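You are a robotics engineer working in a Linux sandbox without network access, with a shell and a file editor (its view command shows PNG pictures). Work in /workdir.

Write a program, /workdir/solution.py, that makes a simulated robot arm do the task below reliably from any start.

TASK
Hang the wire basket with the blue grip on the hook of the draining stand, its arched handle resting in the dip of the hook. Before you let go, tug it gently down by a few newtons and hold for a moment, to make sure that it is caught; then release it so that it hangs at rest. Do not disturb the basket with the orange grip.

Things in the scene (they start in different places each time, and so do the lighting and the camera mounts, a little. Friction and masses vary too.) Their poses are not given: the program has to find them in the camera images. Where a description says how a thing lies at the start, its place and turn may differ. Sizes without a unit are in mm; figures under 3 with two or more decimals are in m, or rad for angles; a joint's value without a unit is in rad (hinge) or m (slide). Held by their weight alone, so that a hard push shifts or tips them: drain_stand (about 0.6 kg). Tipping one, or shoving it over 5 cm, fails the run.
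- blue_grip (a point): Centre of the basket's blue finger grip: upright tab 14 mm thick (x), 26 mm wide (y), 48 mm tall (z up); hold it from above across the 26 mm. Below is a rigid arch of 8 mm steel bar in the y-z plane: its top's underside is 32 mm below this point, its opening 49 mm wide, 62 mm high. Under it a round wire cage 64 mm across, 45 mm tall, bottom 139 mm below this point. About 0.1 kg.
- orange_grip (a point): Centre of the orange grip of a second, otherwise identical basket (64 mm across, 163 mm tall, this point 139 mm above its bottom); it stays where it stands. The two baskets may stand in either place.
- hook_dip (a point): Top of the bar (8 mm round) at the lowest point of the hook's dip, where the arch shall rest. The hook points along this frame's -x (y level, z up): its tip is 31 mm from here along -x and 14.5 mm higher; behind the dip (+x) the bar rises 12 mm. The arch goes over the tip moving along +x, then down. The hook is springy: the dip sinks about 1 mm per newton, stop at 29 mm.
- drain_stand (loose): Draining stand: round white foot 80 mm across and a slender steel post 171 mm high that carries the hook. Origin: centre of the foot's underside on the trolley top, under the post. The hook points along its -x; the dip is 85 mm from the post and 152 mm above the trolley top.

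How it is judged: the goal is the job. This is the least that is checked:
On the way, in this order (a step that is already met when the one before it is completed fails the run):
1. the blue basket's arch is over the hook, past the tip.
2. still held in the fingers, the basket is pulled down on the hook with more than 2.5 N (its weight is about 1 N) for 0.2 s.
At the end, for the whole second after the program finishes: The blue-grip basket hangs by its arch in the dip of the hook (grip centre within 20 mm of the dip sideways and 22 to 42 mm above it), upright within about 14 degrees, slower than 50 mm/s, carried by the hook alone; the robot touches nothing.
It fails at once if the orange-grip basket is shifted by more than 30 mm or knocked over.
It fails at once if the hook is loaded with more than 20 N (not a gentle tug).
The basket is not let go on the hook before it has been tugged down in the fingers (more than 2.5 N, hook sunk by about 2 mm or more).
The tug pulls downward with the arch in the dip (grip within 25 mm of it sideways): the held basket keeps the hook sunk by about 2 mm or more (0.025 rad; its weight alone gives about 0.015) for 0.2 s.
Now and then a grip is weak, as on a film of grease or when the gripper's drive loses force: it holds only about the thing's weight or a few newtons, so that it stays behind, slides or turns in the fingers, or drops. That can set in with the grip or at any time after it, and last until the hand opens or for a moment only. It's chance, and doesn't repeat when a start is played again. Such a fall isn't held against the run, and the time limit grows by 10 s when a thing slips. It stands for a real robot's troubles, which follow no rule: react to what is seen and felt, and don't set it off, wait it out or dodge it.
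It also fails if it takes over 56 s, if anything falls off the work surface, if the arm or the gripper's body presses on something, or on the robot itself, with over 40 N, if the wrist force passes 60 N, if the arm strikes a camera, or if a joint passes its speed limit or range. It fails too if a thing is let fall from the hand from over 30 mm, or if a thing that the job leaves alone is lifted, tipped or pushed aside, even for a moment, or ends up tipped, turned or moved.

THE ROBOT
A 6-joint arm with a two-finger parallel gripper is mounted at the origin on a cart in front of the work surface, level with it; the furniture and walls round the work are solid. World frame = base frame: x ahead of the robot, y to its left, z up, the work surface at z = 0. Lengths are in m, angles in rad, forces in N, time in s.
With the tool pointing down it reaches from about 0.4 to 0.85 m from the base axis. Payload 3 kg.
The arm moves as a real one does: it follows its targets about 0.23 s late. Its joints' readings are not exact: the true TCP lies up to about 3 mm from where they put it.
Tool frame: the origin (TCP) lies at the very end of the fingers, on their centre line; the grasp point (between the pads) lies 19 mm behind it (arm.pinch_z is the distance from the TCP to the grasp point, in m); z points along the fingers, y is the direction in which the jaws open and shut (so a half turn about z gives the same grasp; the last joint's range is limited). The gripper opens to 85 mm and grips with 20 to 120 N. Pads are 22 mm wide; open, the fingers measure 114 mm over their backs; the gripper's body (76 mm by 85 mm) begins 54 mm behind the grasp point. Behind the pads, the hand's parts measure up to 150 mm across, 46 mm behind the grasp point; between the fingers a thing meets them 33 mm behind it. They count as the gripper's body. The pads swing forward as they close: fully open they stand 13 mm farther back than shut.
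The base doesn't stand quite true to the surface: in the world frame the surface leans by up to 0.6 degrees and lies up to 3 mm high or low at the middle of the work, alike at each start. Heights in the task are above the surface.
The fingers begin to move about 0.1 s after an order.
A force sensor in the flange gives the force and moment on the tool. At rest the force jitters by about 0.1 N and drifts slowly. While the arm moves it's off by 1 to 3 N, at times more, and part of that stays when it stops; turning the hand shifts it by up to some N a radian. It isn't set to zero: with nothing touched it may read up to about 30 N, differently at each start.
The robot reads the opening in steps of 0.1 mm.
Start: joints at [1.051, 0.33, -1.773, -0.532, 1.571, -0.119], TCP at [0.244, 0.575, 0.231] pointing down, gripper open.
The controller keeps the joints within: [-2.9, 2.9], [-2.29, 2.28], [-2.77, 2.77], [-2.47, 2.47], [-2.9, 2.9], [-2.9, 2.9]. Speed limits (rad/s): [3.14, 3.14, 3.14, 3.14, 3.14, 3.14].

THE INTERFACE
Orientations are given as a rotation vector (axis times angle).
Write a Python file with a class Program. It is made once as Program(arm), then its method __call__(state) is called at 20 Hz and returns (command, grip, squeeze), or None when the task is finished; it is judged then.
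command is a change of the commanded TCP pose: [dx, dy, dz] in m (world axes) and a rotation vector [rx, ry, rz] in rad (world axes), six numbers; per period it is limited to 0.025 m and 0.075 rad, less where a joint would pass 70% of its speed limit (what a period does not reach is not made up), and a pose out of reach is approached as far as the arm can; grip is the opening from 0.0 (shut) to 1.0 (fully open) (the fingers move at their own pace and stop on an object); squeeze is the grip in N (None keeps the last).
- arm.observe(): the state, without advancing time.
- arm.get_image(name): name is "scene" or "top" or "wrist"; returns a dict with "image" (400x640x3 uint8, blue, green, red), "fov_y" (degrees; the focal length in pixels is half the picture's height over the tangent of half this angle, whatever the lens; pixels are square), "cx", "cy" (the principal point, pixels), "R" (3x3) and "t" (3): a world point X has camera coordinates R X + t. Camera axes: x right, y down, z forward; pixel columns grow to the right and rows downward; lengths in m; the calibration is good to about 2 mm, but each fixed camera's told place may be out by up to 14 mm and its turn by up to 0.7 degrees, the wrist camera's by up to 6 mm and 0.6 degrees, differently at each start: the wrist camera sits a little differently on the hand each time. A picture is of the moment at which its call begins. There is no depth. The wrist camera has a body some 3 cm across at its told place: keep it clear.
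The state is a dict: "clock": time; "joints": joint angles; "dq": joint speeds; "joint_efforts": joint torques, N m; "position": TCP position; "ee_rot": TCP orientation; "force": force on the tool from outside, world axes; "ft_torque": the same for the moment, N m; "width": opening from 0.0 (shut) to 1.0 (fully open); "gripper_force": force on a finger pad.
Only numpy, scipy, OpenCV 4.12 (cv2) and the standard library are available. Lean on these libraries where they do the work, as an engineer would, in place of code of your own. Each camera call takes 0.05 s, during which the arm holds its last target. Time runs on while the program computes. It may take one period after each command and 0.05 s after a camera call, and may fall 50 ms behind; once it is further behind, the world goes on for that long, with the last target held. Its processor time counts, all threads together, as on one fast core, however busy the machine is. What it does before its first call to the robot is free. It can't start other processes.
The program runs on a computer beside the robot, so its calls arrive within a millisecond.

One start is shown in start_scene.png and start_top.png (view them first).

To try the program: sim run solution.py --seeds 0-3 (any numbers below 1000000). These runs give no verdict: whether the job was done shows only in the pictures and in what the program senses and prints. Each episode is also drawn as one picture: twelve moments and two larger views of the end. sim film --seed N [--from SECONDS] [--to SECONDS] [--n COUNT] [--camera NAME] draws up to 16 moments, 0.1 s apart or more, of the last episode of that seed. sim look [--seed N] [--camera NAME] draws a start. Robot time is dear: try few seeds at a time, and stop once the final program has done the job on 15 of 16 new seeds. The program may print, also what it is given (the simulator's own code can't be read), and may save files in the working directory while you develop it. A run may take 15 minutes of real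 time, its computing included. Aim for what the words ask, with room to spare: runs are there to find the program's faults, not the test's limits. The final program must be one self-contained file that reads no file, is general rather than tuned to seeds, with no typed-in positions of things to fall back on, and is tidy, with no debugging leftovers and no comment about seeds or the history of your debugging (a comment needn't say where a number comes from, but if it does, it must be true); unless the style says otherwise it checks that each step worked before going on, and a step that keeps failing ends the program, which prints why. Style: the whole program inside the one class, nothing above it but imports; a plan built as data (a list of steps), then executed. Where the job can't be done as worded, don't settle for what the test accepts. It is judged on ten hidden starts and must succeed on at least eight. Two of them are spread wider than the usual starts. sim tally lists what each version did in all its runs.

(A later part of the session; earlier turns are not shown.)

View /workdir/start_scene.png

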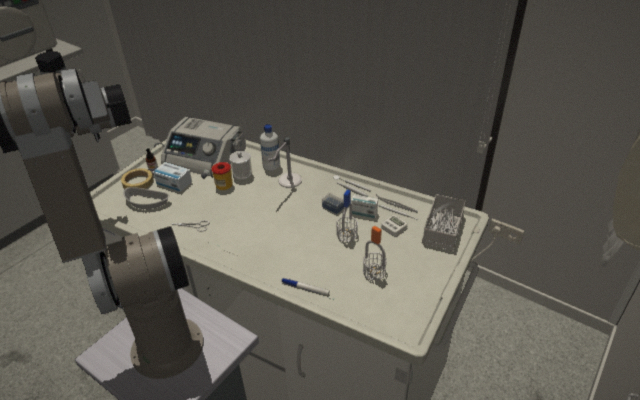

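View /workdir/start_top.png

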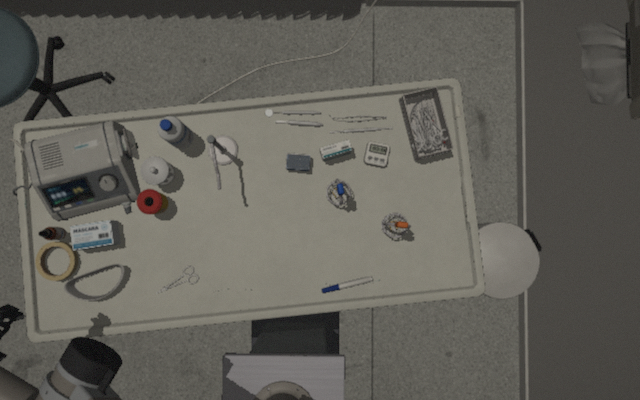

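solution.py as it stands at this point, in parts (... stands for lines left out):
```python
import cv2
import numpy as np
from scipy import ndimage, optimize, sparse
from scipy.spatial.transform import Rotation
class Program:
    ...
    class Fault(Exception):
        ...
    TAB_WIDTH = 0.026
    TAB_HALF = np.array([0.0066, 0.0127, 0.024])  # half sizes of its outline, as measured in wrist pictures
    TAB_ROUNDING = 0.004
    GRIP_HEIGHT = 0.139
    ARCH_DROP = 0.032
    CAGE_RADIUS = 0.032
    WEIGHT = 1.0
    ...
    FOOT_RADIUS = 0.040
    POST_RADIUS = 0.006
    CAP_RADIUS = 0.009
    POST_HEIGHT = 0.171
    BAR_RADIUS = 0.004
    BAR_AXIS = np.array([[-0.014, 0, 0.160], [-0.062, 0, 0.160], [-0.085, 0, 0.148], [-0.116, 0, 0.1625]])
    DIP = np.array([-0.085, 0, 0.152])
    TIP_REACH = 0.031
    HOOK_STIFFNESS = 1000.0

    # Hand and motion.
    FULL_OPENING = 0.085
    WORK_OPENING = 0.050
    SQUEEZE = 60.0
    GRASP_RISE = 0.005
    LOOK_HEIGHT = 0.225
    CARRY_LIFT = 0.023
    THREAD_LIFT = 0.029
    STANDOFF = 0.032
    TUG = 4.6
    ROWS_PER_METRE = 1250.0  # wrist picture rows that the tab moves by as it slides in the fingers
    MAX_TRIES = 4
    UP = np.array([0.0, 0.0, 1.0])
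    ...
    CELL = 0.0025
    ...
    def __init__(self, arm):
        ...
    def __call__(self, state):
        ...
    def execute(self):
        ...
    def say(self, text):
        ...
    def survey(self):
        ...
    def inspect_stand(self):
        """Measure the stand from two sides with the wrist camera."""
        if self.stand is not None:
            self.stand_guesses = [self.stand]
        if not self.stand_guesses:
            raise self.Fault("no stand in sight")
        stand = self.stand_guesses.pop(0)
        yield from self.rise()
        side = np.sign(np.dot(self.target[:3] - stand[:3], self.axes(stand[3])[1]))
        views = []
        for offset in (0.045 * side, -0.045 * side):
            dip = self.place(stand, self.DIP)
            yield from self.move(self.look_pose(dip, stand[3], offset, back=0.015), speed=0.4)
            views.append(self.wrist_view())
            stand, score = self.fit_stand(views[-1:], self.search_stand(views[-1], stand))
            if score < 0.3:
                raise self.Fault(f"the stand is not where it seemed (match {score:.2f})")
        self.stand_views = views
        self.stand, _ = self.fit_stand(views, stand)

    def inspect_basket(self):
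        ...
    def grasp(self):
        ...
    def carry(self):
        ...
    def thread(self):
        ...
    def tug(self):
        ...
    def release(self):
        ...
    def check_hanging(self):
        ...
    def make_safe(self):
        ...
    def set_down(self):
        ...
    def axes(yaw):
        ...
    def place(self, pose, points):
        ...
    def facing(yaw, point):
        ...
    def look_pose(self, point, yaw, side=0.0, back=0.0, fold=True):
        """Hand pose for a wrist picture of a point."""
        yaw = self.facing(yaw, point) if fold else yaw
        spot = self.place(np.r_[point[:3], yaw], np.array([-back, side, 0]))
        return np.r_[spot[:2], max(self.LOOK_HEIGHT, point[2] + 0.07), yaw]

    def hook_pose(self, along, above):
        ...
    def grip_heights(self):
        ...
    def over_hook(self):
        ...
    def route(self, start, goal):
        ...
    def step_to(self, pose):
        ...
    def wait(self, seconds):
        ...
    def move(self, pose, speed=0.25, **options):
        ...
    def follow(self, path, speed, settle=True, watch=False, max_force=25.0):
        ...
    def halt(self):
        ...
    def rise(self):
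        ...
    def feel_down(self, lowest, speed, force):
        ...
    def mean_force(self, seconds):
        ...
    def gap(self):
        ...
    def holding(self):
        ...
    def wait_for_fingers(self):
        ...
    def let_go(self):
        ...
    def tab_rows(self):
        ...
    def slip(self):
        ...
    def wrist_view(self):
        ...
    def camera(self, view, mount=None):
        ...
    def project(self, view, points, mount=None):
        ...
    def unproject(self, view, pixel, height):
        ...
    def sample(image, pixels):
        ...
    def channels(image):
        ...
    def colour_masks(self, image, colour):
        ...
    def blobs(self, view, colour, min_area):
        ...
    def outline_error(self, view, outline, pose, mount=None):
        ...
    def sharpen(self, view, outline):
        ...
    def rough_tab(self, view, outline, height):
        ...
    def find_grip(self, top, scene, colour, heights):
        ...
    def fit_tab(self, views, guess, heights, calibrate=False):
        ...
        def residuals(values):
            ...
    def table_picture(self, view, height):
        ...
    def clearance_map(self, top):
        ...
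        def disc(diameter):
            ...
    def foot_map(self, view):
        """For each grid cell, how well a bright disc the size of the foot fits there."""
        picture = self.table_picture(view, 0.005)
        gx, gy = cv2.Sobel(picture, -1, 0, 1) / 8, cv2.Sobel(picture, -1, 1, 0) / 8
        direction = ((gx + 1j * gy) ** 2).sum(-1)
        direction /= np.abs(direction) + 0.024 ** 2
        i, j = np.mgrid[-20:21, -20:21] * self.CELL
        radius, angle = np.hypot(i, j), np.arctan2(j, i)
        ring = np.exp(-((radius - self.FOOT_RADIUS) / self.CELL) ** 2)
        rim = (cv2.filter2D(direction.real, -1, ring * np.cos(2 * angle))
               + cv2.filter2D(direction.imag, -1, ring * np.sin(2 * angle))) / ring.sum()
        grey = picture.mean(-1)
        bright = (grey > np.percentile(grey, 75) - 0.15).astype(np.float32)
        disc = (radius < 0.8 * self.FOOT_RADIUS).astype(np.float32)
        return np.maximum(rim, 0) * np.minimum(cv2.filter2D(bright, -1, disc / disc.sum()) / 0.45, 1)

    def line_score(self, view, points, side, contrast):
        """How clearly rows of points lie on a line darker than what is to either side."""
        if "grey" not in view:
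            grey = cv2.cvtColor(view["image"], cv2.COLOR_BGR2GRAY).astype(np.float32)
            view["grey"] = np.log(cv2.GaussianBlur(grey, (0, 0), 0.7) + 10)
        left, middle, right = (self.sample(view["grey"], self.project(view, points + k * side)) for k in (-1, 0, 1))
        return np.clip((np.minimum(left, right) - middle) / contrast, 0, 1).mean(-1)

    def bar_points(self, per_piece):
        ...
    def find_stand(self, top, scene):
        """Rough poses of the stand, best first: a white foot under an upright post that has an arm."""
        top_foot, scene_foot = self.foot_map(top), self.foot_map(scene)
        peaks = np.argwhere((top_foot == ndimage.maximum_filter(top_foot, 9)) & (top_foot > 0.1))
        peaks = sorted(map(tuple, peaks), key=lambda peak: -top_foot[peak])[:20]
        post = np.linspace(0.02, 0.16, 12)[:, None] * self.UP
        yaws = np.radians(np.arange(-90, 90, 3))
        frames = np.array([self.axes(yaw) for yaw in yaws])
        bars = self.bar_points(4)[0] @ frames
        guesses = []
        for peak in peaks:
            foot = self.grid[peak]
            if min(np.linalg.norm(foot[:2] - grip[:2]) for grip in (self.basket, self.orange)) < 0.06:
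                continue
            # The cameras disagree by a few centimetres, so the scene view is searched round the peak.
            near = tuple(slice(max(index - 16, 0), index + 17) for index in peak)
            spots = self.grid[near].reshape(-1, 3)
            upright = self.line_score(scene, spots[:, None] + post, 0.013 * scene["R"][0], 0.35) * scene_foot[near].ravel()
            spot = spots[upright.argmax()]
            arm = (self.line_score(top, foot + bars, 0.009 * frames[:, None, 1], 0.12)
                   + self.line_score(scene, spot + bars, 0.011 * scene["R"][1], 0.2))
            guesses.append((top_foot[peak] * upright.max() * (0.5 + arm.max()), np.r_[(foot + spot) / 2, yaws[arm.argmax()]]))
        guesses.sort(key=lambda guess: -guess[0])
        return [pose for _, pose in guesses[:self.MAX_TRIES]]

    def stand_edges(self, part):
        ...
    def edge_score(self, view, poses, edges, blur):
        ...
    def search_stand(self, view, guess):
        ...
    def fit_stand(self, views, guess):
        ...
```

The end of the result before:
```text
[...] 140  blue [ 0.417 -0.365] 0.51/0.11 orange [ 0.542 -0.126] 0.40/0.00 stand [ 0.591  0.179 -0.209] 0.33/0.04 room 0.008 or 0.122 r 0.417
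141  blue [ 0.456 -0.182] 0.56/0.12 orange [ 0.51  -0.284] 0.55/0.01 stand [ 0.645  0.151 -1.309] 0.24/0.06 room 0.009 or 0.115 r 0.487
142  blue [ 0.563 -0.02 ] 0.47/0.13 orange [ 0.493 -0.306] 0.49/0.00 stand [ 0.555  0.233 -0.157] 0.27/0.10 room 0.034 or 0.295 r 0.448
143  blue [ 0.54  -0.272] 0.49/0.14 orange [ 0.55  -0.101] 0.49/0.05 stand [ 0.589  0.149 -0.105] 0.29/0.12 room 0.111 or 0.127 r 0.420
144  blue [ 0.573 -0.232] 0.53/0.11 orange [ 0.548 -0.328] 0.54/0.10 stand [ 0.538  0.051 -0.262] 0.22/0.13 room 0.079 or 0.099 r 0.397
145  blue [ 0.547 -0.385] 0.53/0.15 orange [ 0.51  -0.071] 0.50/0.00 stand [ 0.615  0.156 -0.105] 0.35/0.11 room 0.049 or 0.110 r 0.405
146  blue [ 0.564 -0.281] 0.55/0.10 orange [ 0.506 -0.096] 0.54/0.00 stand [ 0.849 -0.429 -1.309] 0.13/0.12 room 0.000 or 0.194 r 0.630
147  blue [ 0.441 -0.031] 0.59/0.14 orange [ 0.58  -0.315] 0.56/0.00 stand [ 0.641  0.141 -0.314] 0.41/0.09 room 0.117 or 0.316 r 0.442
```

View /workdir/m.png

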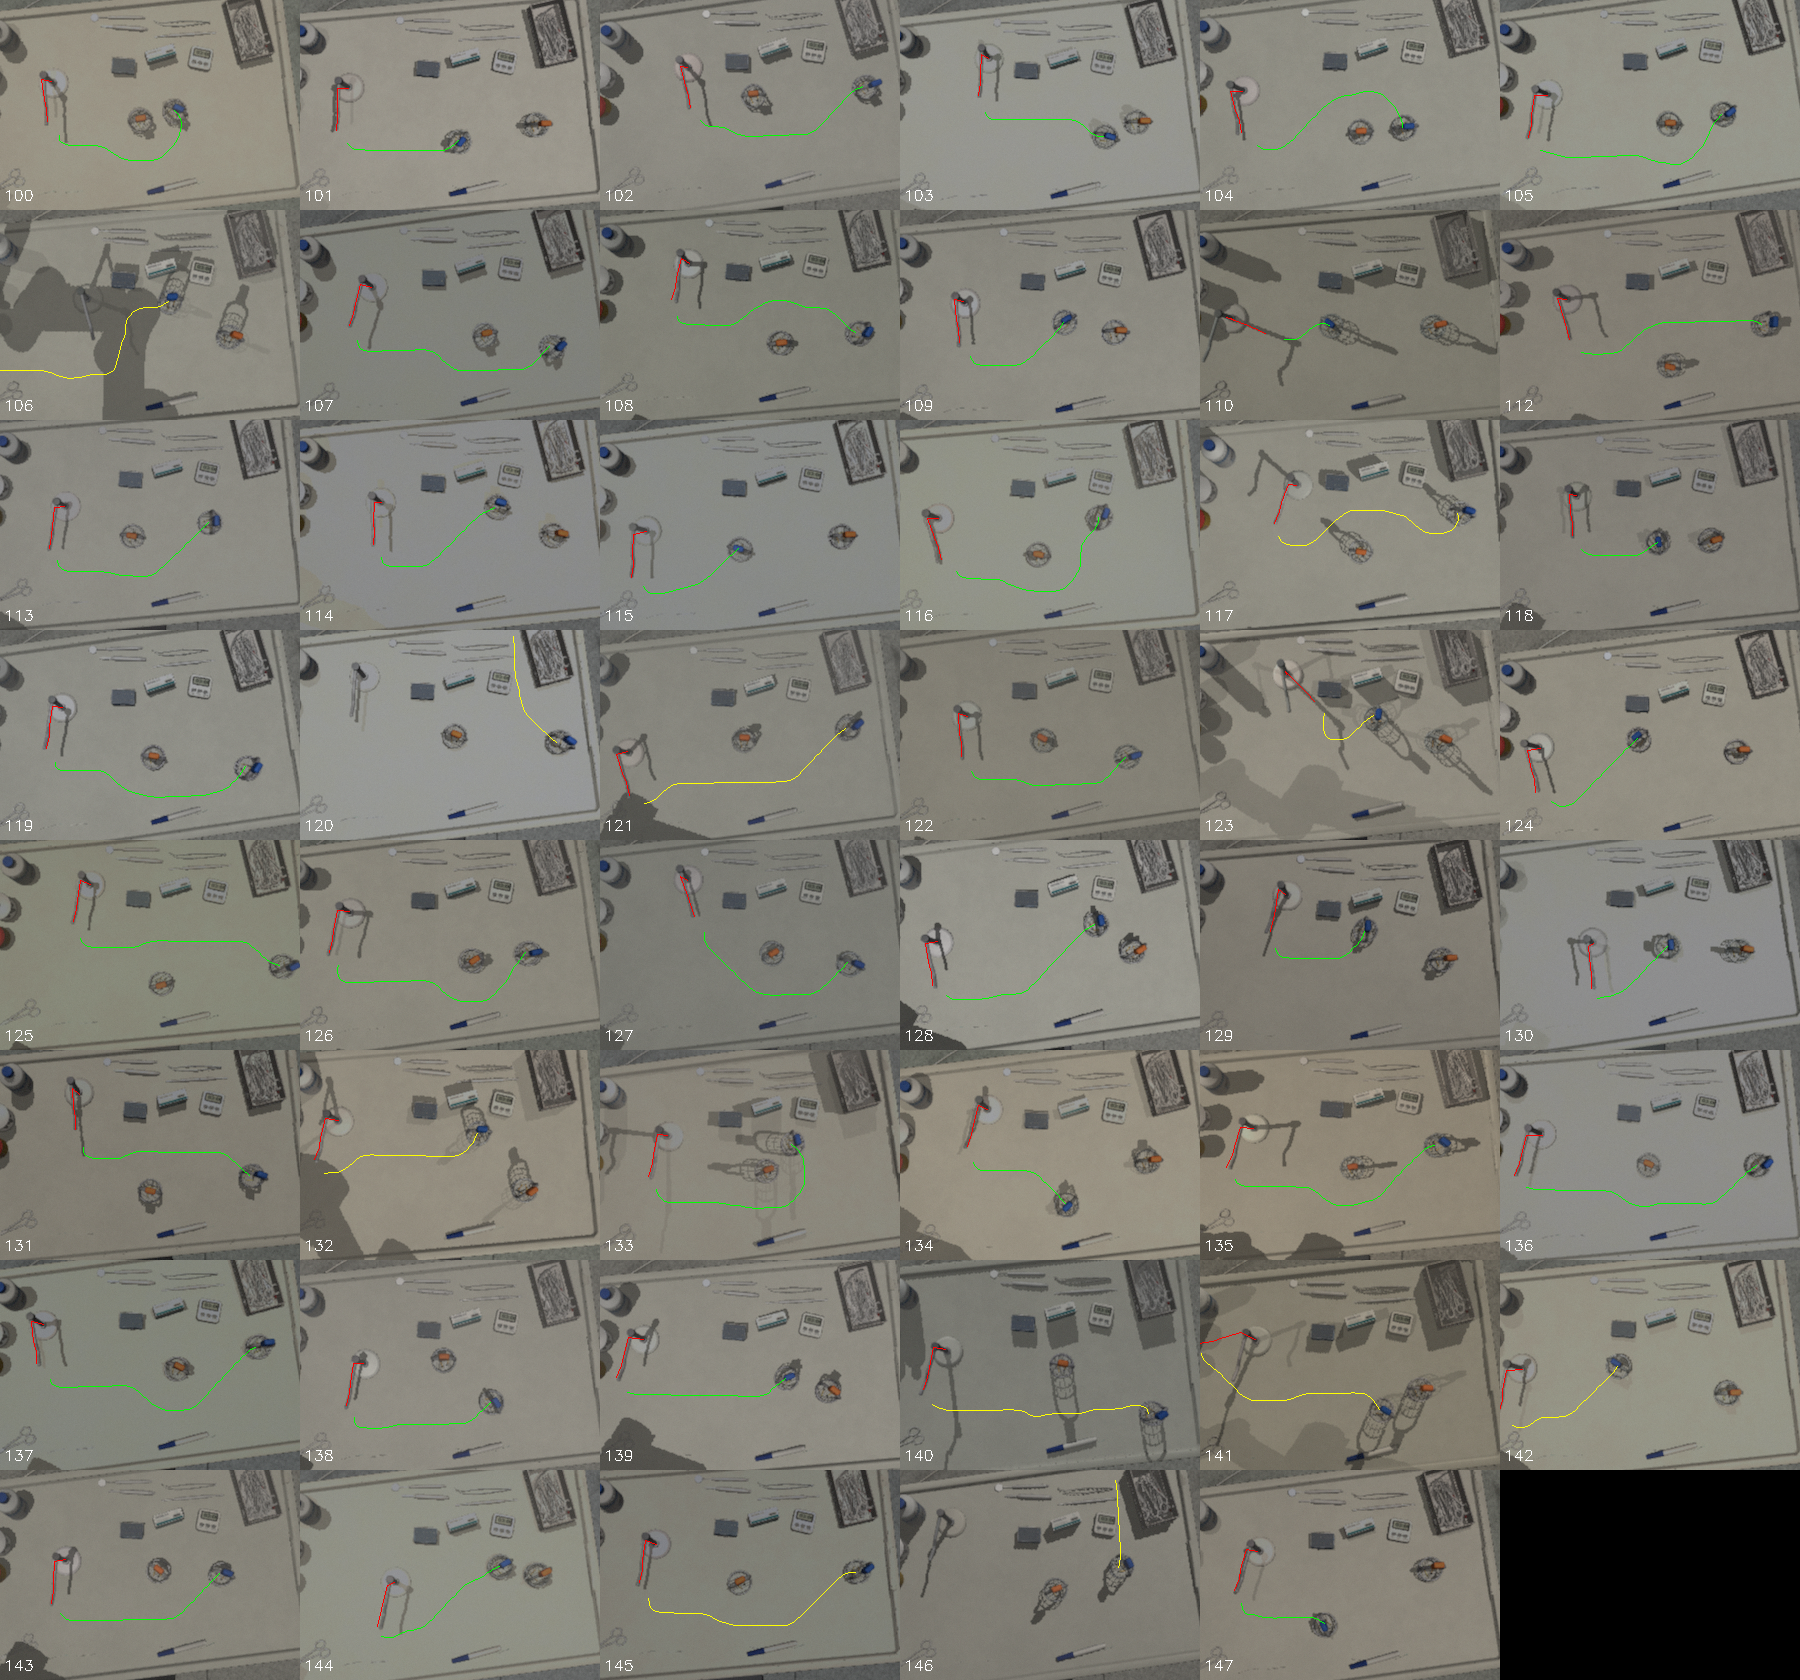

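```bash
cd /workdir; python3 - <<'E'
import cv2,numpy as np
o=[]
for s in (106,111,117,120,127,146):
    o.append(cv2.resize(np.hstack([cv2.imread(f'lk/{s}_top.png')[100:290,170:430],cv2.imread(f'lk/{s}_scene.png')[100:290,220:400]]),None,fx=2,fy=2,interpolation=2))
cv2.imwrite('m.png',np.vstack([np.hstack(o[i:i+2]) for i in (0,2,4)]))
E
cat > ed.py <<'E'
s=open('solution.py').read()
def rep(a,b):
    global s
    assert s.count(a)==1,a
    s=s.replace(a,b)
def between(a,b,t):
    global s
    i=s.index(a);j=s.index(b,i);s=s[:i]+t+s[j:]
between('        grey = picture.mean(-1)\n','    def line_score','''        grey = cv2.morphologyEx(picture.mean(-1), cv2.MORPH_CLOSE, np.ones((9, 9)))
        inner, outer = radius < 0.8 * self.FOOT_RADIUS, (radius > 1.1 * self.FOOT_RADIUS) & (radius < 1.25 * self.FOOT_RADIUS)
        contrast = cv2.filter2D(grey, -1, inner / inner.sum() - outer / outer.sum())
        brightness = cv2.filter2D(grey, -1, inner / inner.sum()) - np.percentile(grey, 75)
        return np.maximum(rim, 0) * np.clip(1 + contrast / 0.15, 0, 1) * np.clip(1.2 + brightness, 0.3, 1)

''')
rep('''        peaks = np.argwhere((top_foot''','''        top_foot[np.linalg.norm(self.grid, axis=-1) > self.REACH - self.DIP[0]] = 0
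        peaks = np.argwhere((top_foot''')
rep('(top_foot > 0.1))','(top_foot > 0.05))')
rep('    LOOK_HEIGHT','    REACH = 0.83\n    LOOK_HEIGHT')
rep('''0.011 * scene["R"][1], 0.2))
''','''0.011 * scene["R"][1], 0.2))
            # Shadows look much like the hook; in doubt, take the direction that is nearer to the robot.
            arm *= 0.6 + 0.4 * np.cos(yaws - np.arctan2(foot[1], foot[0]))
''')
between('        side = np.sign(np.dot(','        self.stand_views = views','''        side = np.copysign(0.045, np.dot(self.target[:3] - stand[:3], self.axes(self.facing(stand[3], stand))[1]))
        views = []
        for _ in range(4):
            guess = stand
            yield from self.move(self.look_pose(self.place(guess, self.DIP), guess[3], side, back=0.015), speed=0.4)
            view = self.wrist_view()
            stand, score = self.fit_stand([view], self.search_stand(view, guess))
            if score < 0.36:
                raise self.Fault(f"the stand is not where it seemed (match {score:.2f})")
            # A picture aimed with the wrong idea of the hook's direction is taken again.
            if abs(stand[3] - guess[3]) < 0.35:
                views.append(view)
                side = -side
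            if len(views) == 2:
                break
        else:
            raise self.Fault("the pictures disagree on the hook's direction")
''')
rep('''        if self.stand is not None:
            self.stand_guesses = [self.stand]
        if not self.stand_guesses:''','''        if not self.stand_guesses:''')
rep('''        stand = self.stand_guesses.pop(0)
''','''        stand = self.stand_guesses.pop(0)
''')
rep('''        self.stand, _ = self.fit_stand(views, stand)
''','''        self.stand, _ = self.fit_stand(views, stand)
        self.stand_guesses = [self.stand] * self.MAX_TRIES
''')
open('solution.py','w').write(s)
E
python3 ed.py; sed -i 's/    LOOK_HEIGHT = /    LOOK_HEIGHT = /' solution.py; cp m.png m2.png; python3 c11.py | sed 's/blue.*stand/stand/' | cut -c1-60; cat > c12.py <<'E'
import numpy as np,cv2,pickle,glob,types
from solution import Program
for f in sorted(glob.glob('old/r_*'))[1:]:
    L,V,M,S,stand,mount=pickle.load(open(f,'rb'));P=Program(types.SimpleNamespace(pinch_z=.0187));r=[]
    for t,im,v in V[:4]:
        v=dict(v,image=im);c=P.camera(v)[1];g=np.r_[c[:2]+.03*v['hand'][:2,0],0,0] if t>4 else stand+[.02,-.02,0,1.]
        p,s=P.fit_stand([v],P.search_stand(v,g));r.append((round(s,2).item(),round(p[3]-stand[3],2).item()))
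    print(f,r)
E
python3 c12.py
```

View /workdir/m2.png

```text
45.55  stand [0.674 0.196 0.   ] 0.35/0.04 room 0.121 or 0.1
46.64  stand [0.68  0.094 0.209] 0.33/0.04 room 0.092 or 0.1
44.36  stand [ 0.576  0.083 -0.052] 0.31/0.06 room 0.073 or 
45.42  stand [ 0.584  0.066 -0.052] 0.30/0.09 room 0.077 or 
46.33  stand [0.691 0.105 0.   ] 0.22/0.04 room 0.070 or 0.1
46.94  stand [0.591 0.171 0.   ] 0.39/0.05 room 0.085 or 0.2
58.62  stand [ 0.615  0.134 -0.262] 0.28/0.09 room 0.056 or 
61.84  stand [ 0.657  0.114 -0.105] 0.21/0.04 room 0.064 or 
61.88  stand [ 0.59   0.08  -0.262] 0.19/0.05 room 0.105 or 
62.94  stand [ 0.721  0.099 -0.314] 0.17/0.11 room 0.097 or 
69.44  stand [0.667 0.144 0.105] 0.42/0.03 room 0.078 or 0.1
71.18  stand [0.665 0.125 0.157] 0.30/0.05 room 0.033 or 0.0
68.74  stand [ 0.613  0.131 -0.105] 0.10/0.04 room 0.084 or 
100  stand [0.623 0.161 0.157] 0.18/0.05 room 0.082 or 0.097
101  stand [ 0.606  0.177 -0.157] 0.22/0.05 room 0.096 or 0.
102  stand [0.653 0.104 0.209] 0.15/0.06 room 0.062 or 0.111
103  stand [ 0.699  0.069 -0.052] 0.15/0.05 room 0.118 or 0.
104  stand [0.586 0.216 0.262] 0.20/0.05 room 0.065 or 0.099
105  stand [ 0.579  0.206 -0.157] 0.21/0.05 room 0.066 or 0.
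106  stand [0.508 0.54  1.361] 0.05/0.04 room 0.023 or 0.180
107  stand [ 0.644  0.14  -0.262] 0.24/0.05 room 0.060 or 0.
108  stand [ 0.686  0.098 -0.209] 0.17/0.05 room 0.068 or 0.
109  stand [0.609 0.15  0.157] 0.21/0.05 room 0.107 or 0.134
110  stand [0.554 0.225 1.204] 0.26/0.05 room 0.052 or 0.271
111 no upright blue grip in sight[(np.float64(0.0), array([ 
112  stand [0.619 0.16  0.262] 0.22/0.05 room 0.084 or 0.112
113  stand [ 0.586  0.146 -0.105] 0.28/0.07 room 0.099 or 0.
114  stand [0.611 0.108 0.   ] 0.19/0.04 room 0.058 or 0.166
115  stand [ 0.547  0.204 -0.052] 0.21/0.05 room 0.111 or 0.
116  stand [0.579 0.19  0.314] 0.23/0.05 room 0.058 or 0.096
117  stand [ 0.655  0.079 -0.314] 0.08/0.05 room 0.000 or 0.
118  stand [0.64  0.105 0.105] 0.25/0.04 room 0.090 or 0.142
119  stand [ 0.641  0.133 -0.157] 0.34/0.05 room 0.075 or 0.
120  stand [ 0.836 -0.405 -1.414] 0.11/0.09 room 0.013 or 0.
121  stand [0.519 0.228 0.314] 0.24/0.04 room 0.044 or 0.116
122  stand [0.601 0.121 0.052] 0.32/0.04 room 0.095 or 0.114
123  stand [0.708 0.084 0.785] 0.32/0.06 room 0.047 or 0.178
124  stand [0.549 0.231 0.209] 0.20/0.05 room 0.065 or 0.263
125  stand [ 0.701  0.098 -0.157] 0.18/0.05 room 0.051 or 0.
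126  stand [ 0.64   0.165 -0.209] 0.15/0.04 room 0.079 or 0.
127  stand [0.721 0.094 0.314] 0.10/0.05 room 0.094 or 0.108
128  stand [0.559 0.21  0.157] 0.15/0.06 room 0.061 or 0.119
129  stand [ 0.7    0.086 -0.157] 0.25/0.05 room 0.059 or 0.
130  stand [0.545 0.049 0.052] 0.28/0.04 room 0.099 or 0.185
131  stand [0.708 0.12  0.052] 0.11/0.05 room 0.075 or 0.104
132  stand [ 0.633  0.204 -0.209] 0.26/0.05 room 0.013 or 0.
133  stand [ 0.623  0.141 -0.209] 0.27/0.03 room 0.065 or 0.
134  stand [ 0.696  0.098 -0.314] 0.26/0.05 room 0.087 or 0.
135  stand [ 0.609  0.181 -0.314] 0.27/0.09 room 0.055 or 0.
136  stand [ 0.598  0.203 -0.262] 0.22/0.04 room 0.070 or 0.
137  stand [0.66  0.204 0.105] 0.16/0.05 room 0.058 or 0.108
138  stand [ 0.574  0.143 -0.157] 0.34/0.05 room 0.080 or 0.
139  stand [ 0.639  0.213 -0.262] 0.22/0.07 room 0.070 or 0.
140  stand [ 0.591  0.179 -0.209] 0.32/0.04 room 0.008 or 0.
141  stand [ 0.645  0.151 -0.262] 0.21/0.06 room 0.052 or 0.
142  stand [ 0.555  0.233 -0.157] 0.19/0.05 room 0.034 or 0.
143  stand [ 0.589  0.149 -0.105] 0.29/0.06 room 0.111 or 0.
144  stand [ 0.539  0.055 -0.157] 0.32/0.04 room 0.079 or 0.
145  stand [ 0.615  0.156 -0.105] 0.34/0.05 room 0.049 or 0.
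146  stand [0.705 0.182 0.419] 0.10/0.04 room 0.020 or 0.111
147  stand [ 0.641  0.141 -0.314] 0.40/0.04 room 0.117 or 0.
old/r_580_1799217060.pkl [(0.57, -0.0), (0.59, 0.0), (0.07, 1.19), (0.1, -1.14)]
old/r_581_1799216897.pkl [(0.55, -0.0), (0.58, 0.0), (0.21, -0.67), (0.12, -1.18)]
old/r_582_1799218242.pkl [(0.57, -0.0), (0.6, -0.0), (0.09, -1.75), (0.12, 1.79)]
old/r_597_1799217015.pkl [(0.62, -0.0), (0.61, 0.0), (0.15, -0.66), (0.13, -0.43)]
old/r_615_1799217010.pkl [(0.62, -0.0), (0.61, -0.0), (0.1, 0.59), (0.1, 0.71)]
old/r_623_1799218259.pkl [(0.57, -0.0), (0.54, 0.01), (0.17, -0.3), (0.13, -1.72)]
old/r_654_1799217993.pkl [(0.61, -0.0), (0.54, 0.0), (0.14, -1.37), (0.15, -1.28)]
old/r_663_1799217097.pkl [(0.63, -0.0), (0.63, 0.0), (0.21, -0.08), (0.21, -0.07)]
old/r_682_1799218267.pkl [(0.5, 0.0), (0.56, 0.0), (0.12, -1.49), (0.11, -1.07)]
old/r_715_1799218178.pkl [(0.59, -0.0), (0.56, 0.01), (0.09, 0.47), (0.08, 0.35)]
```

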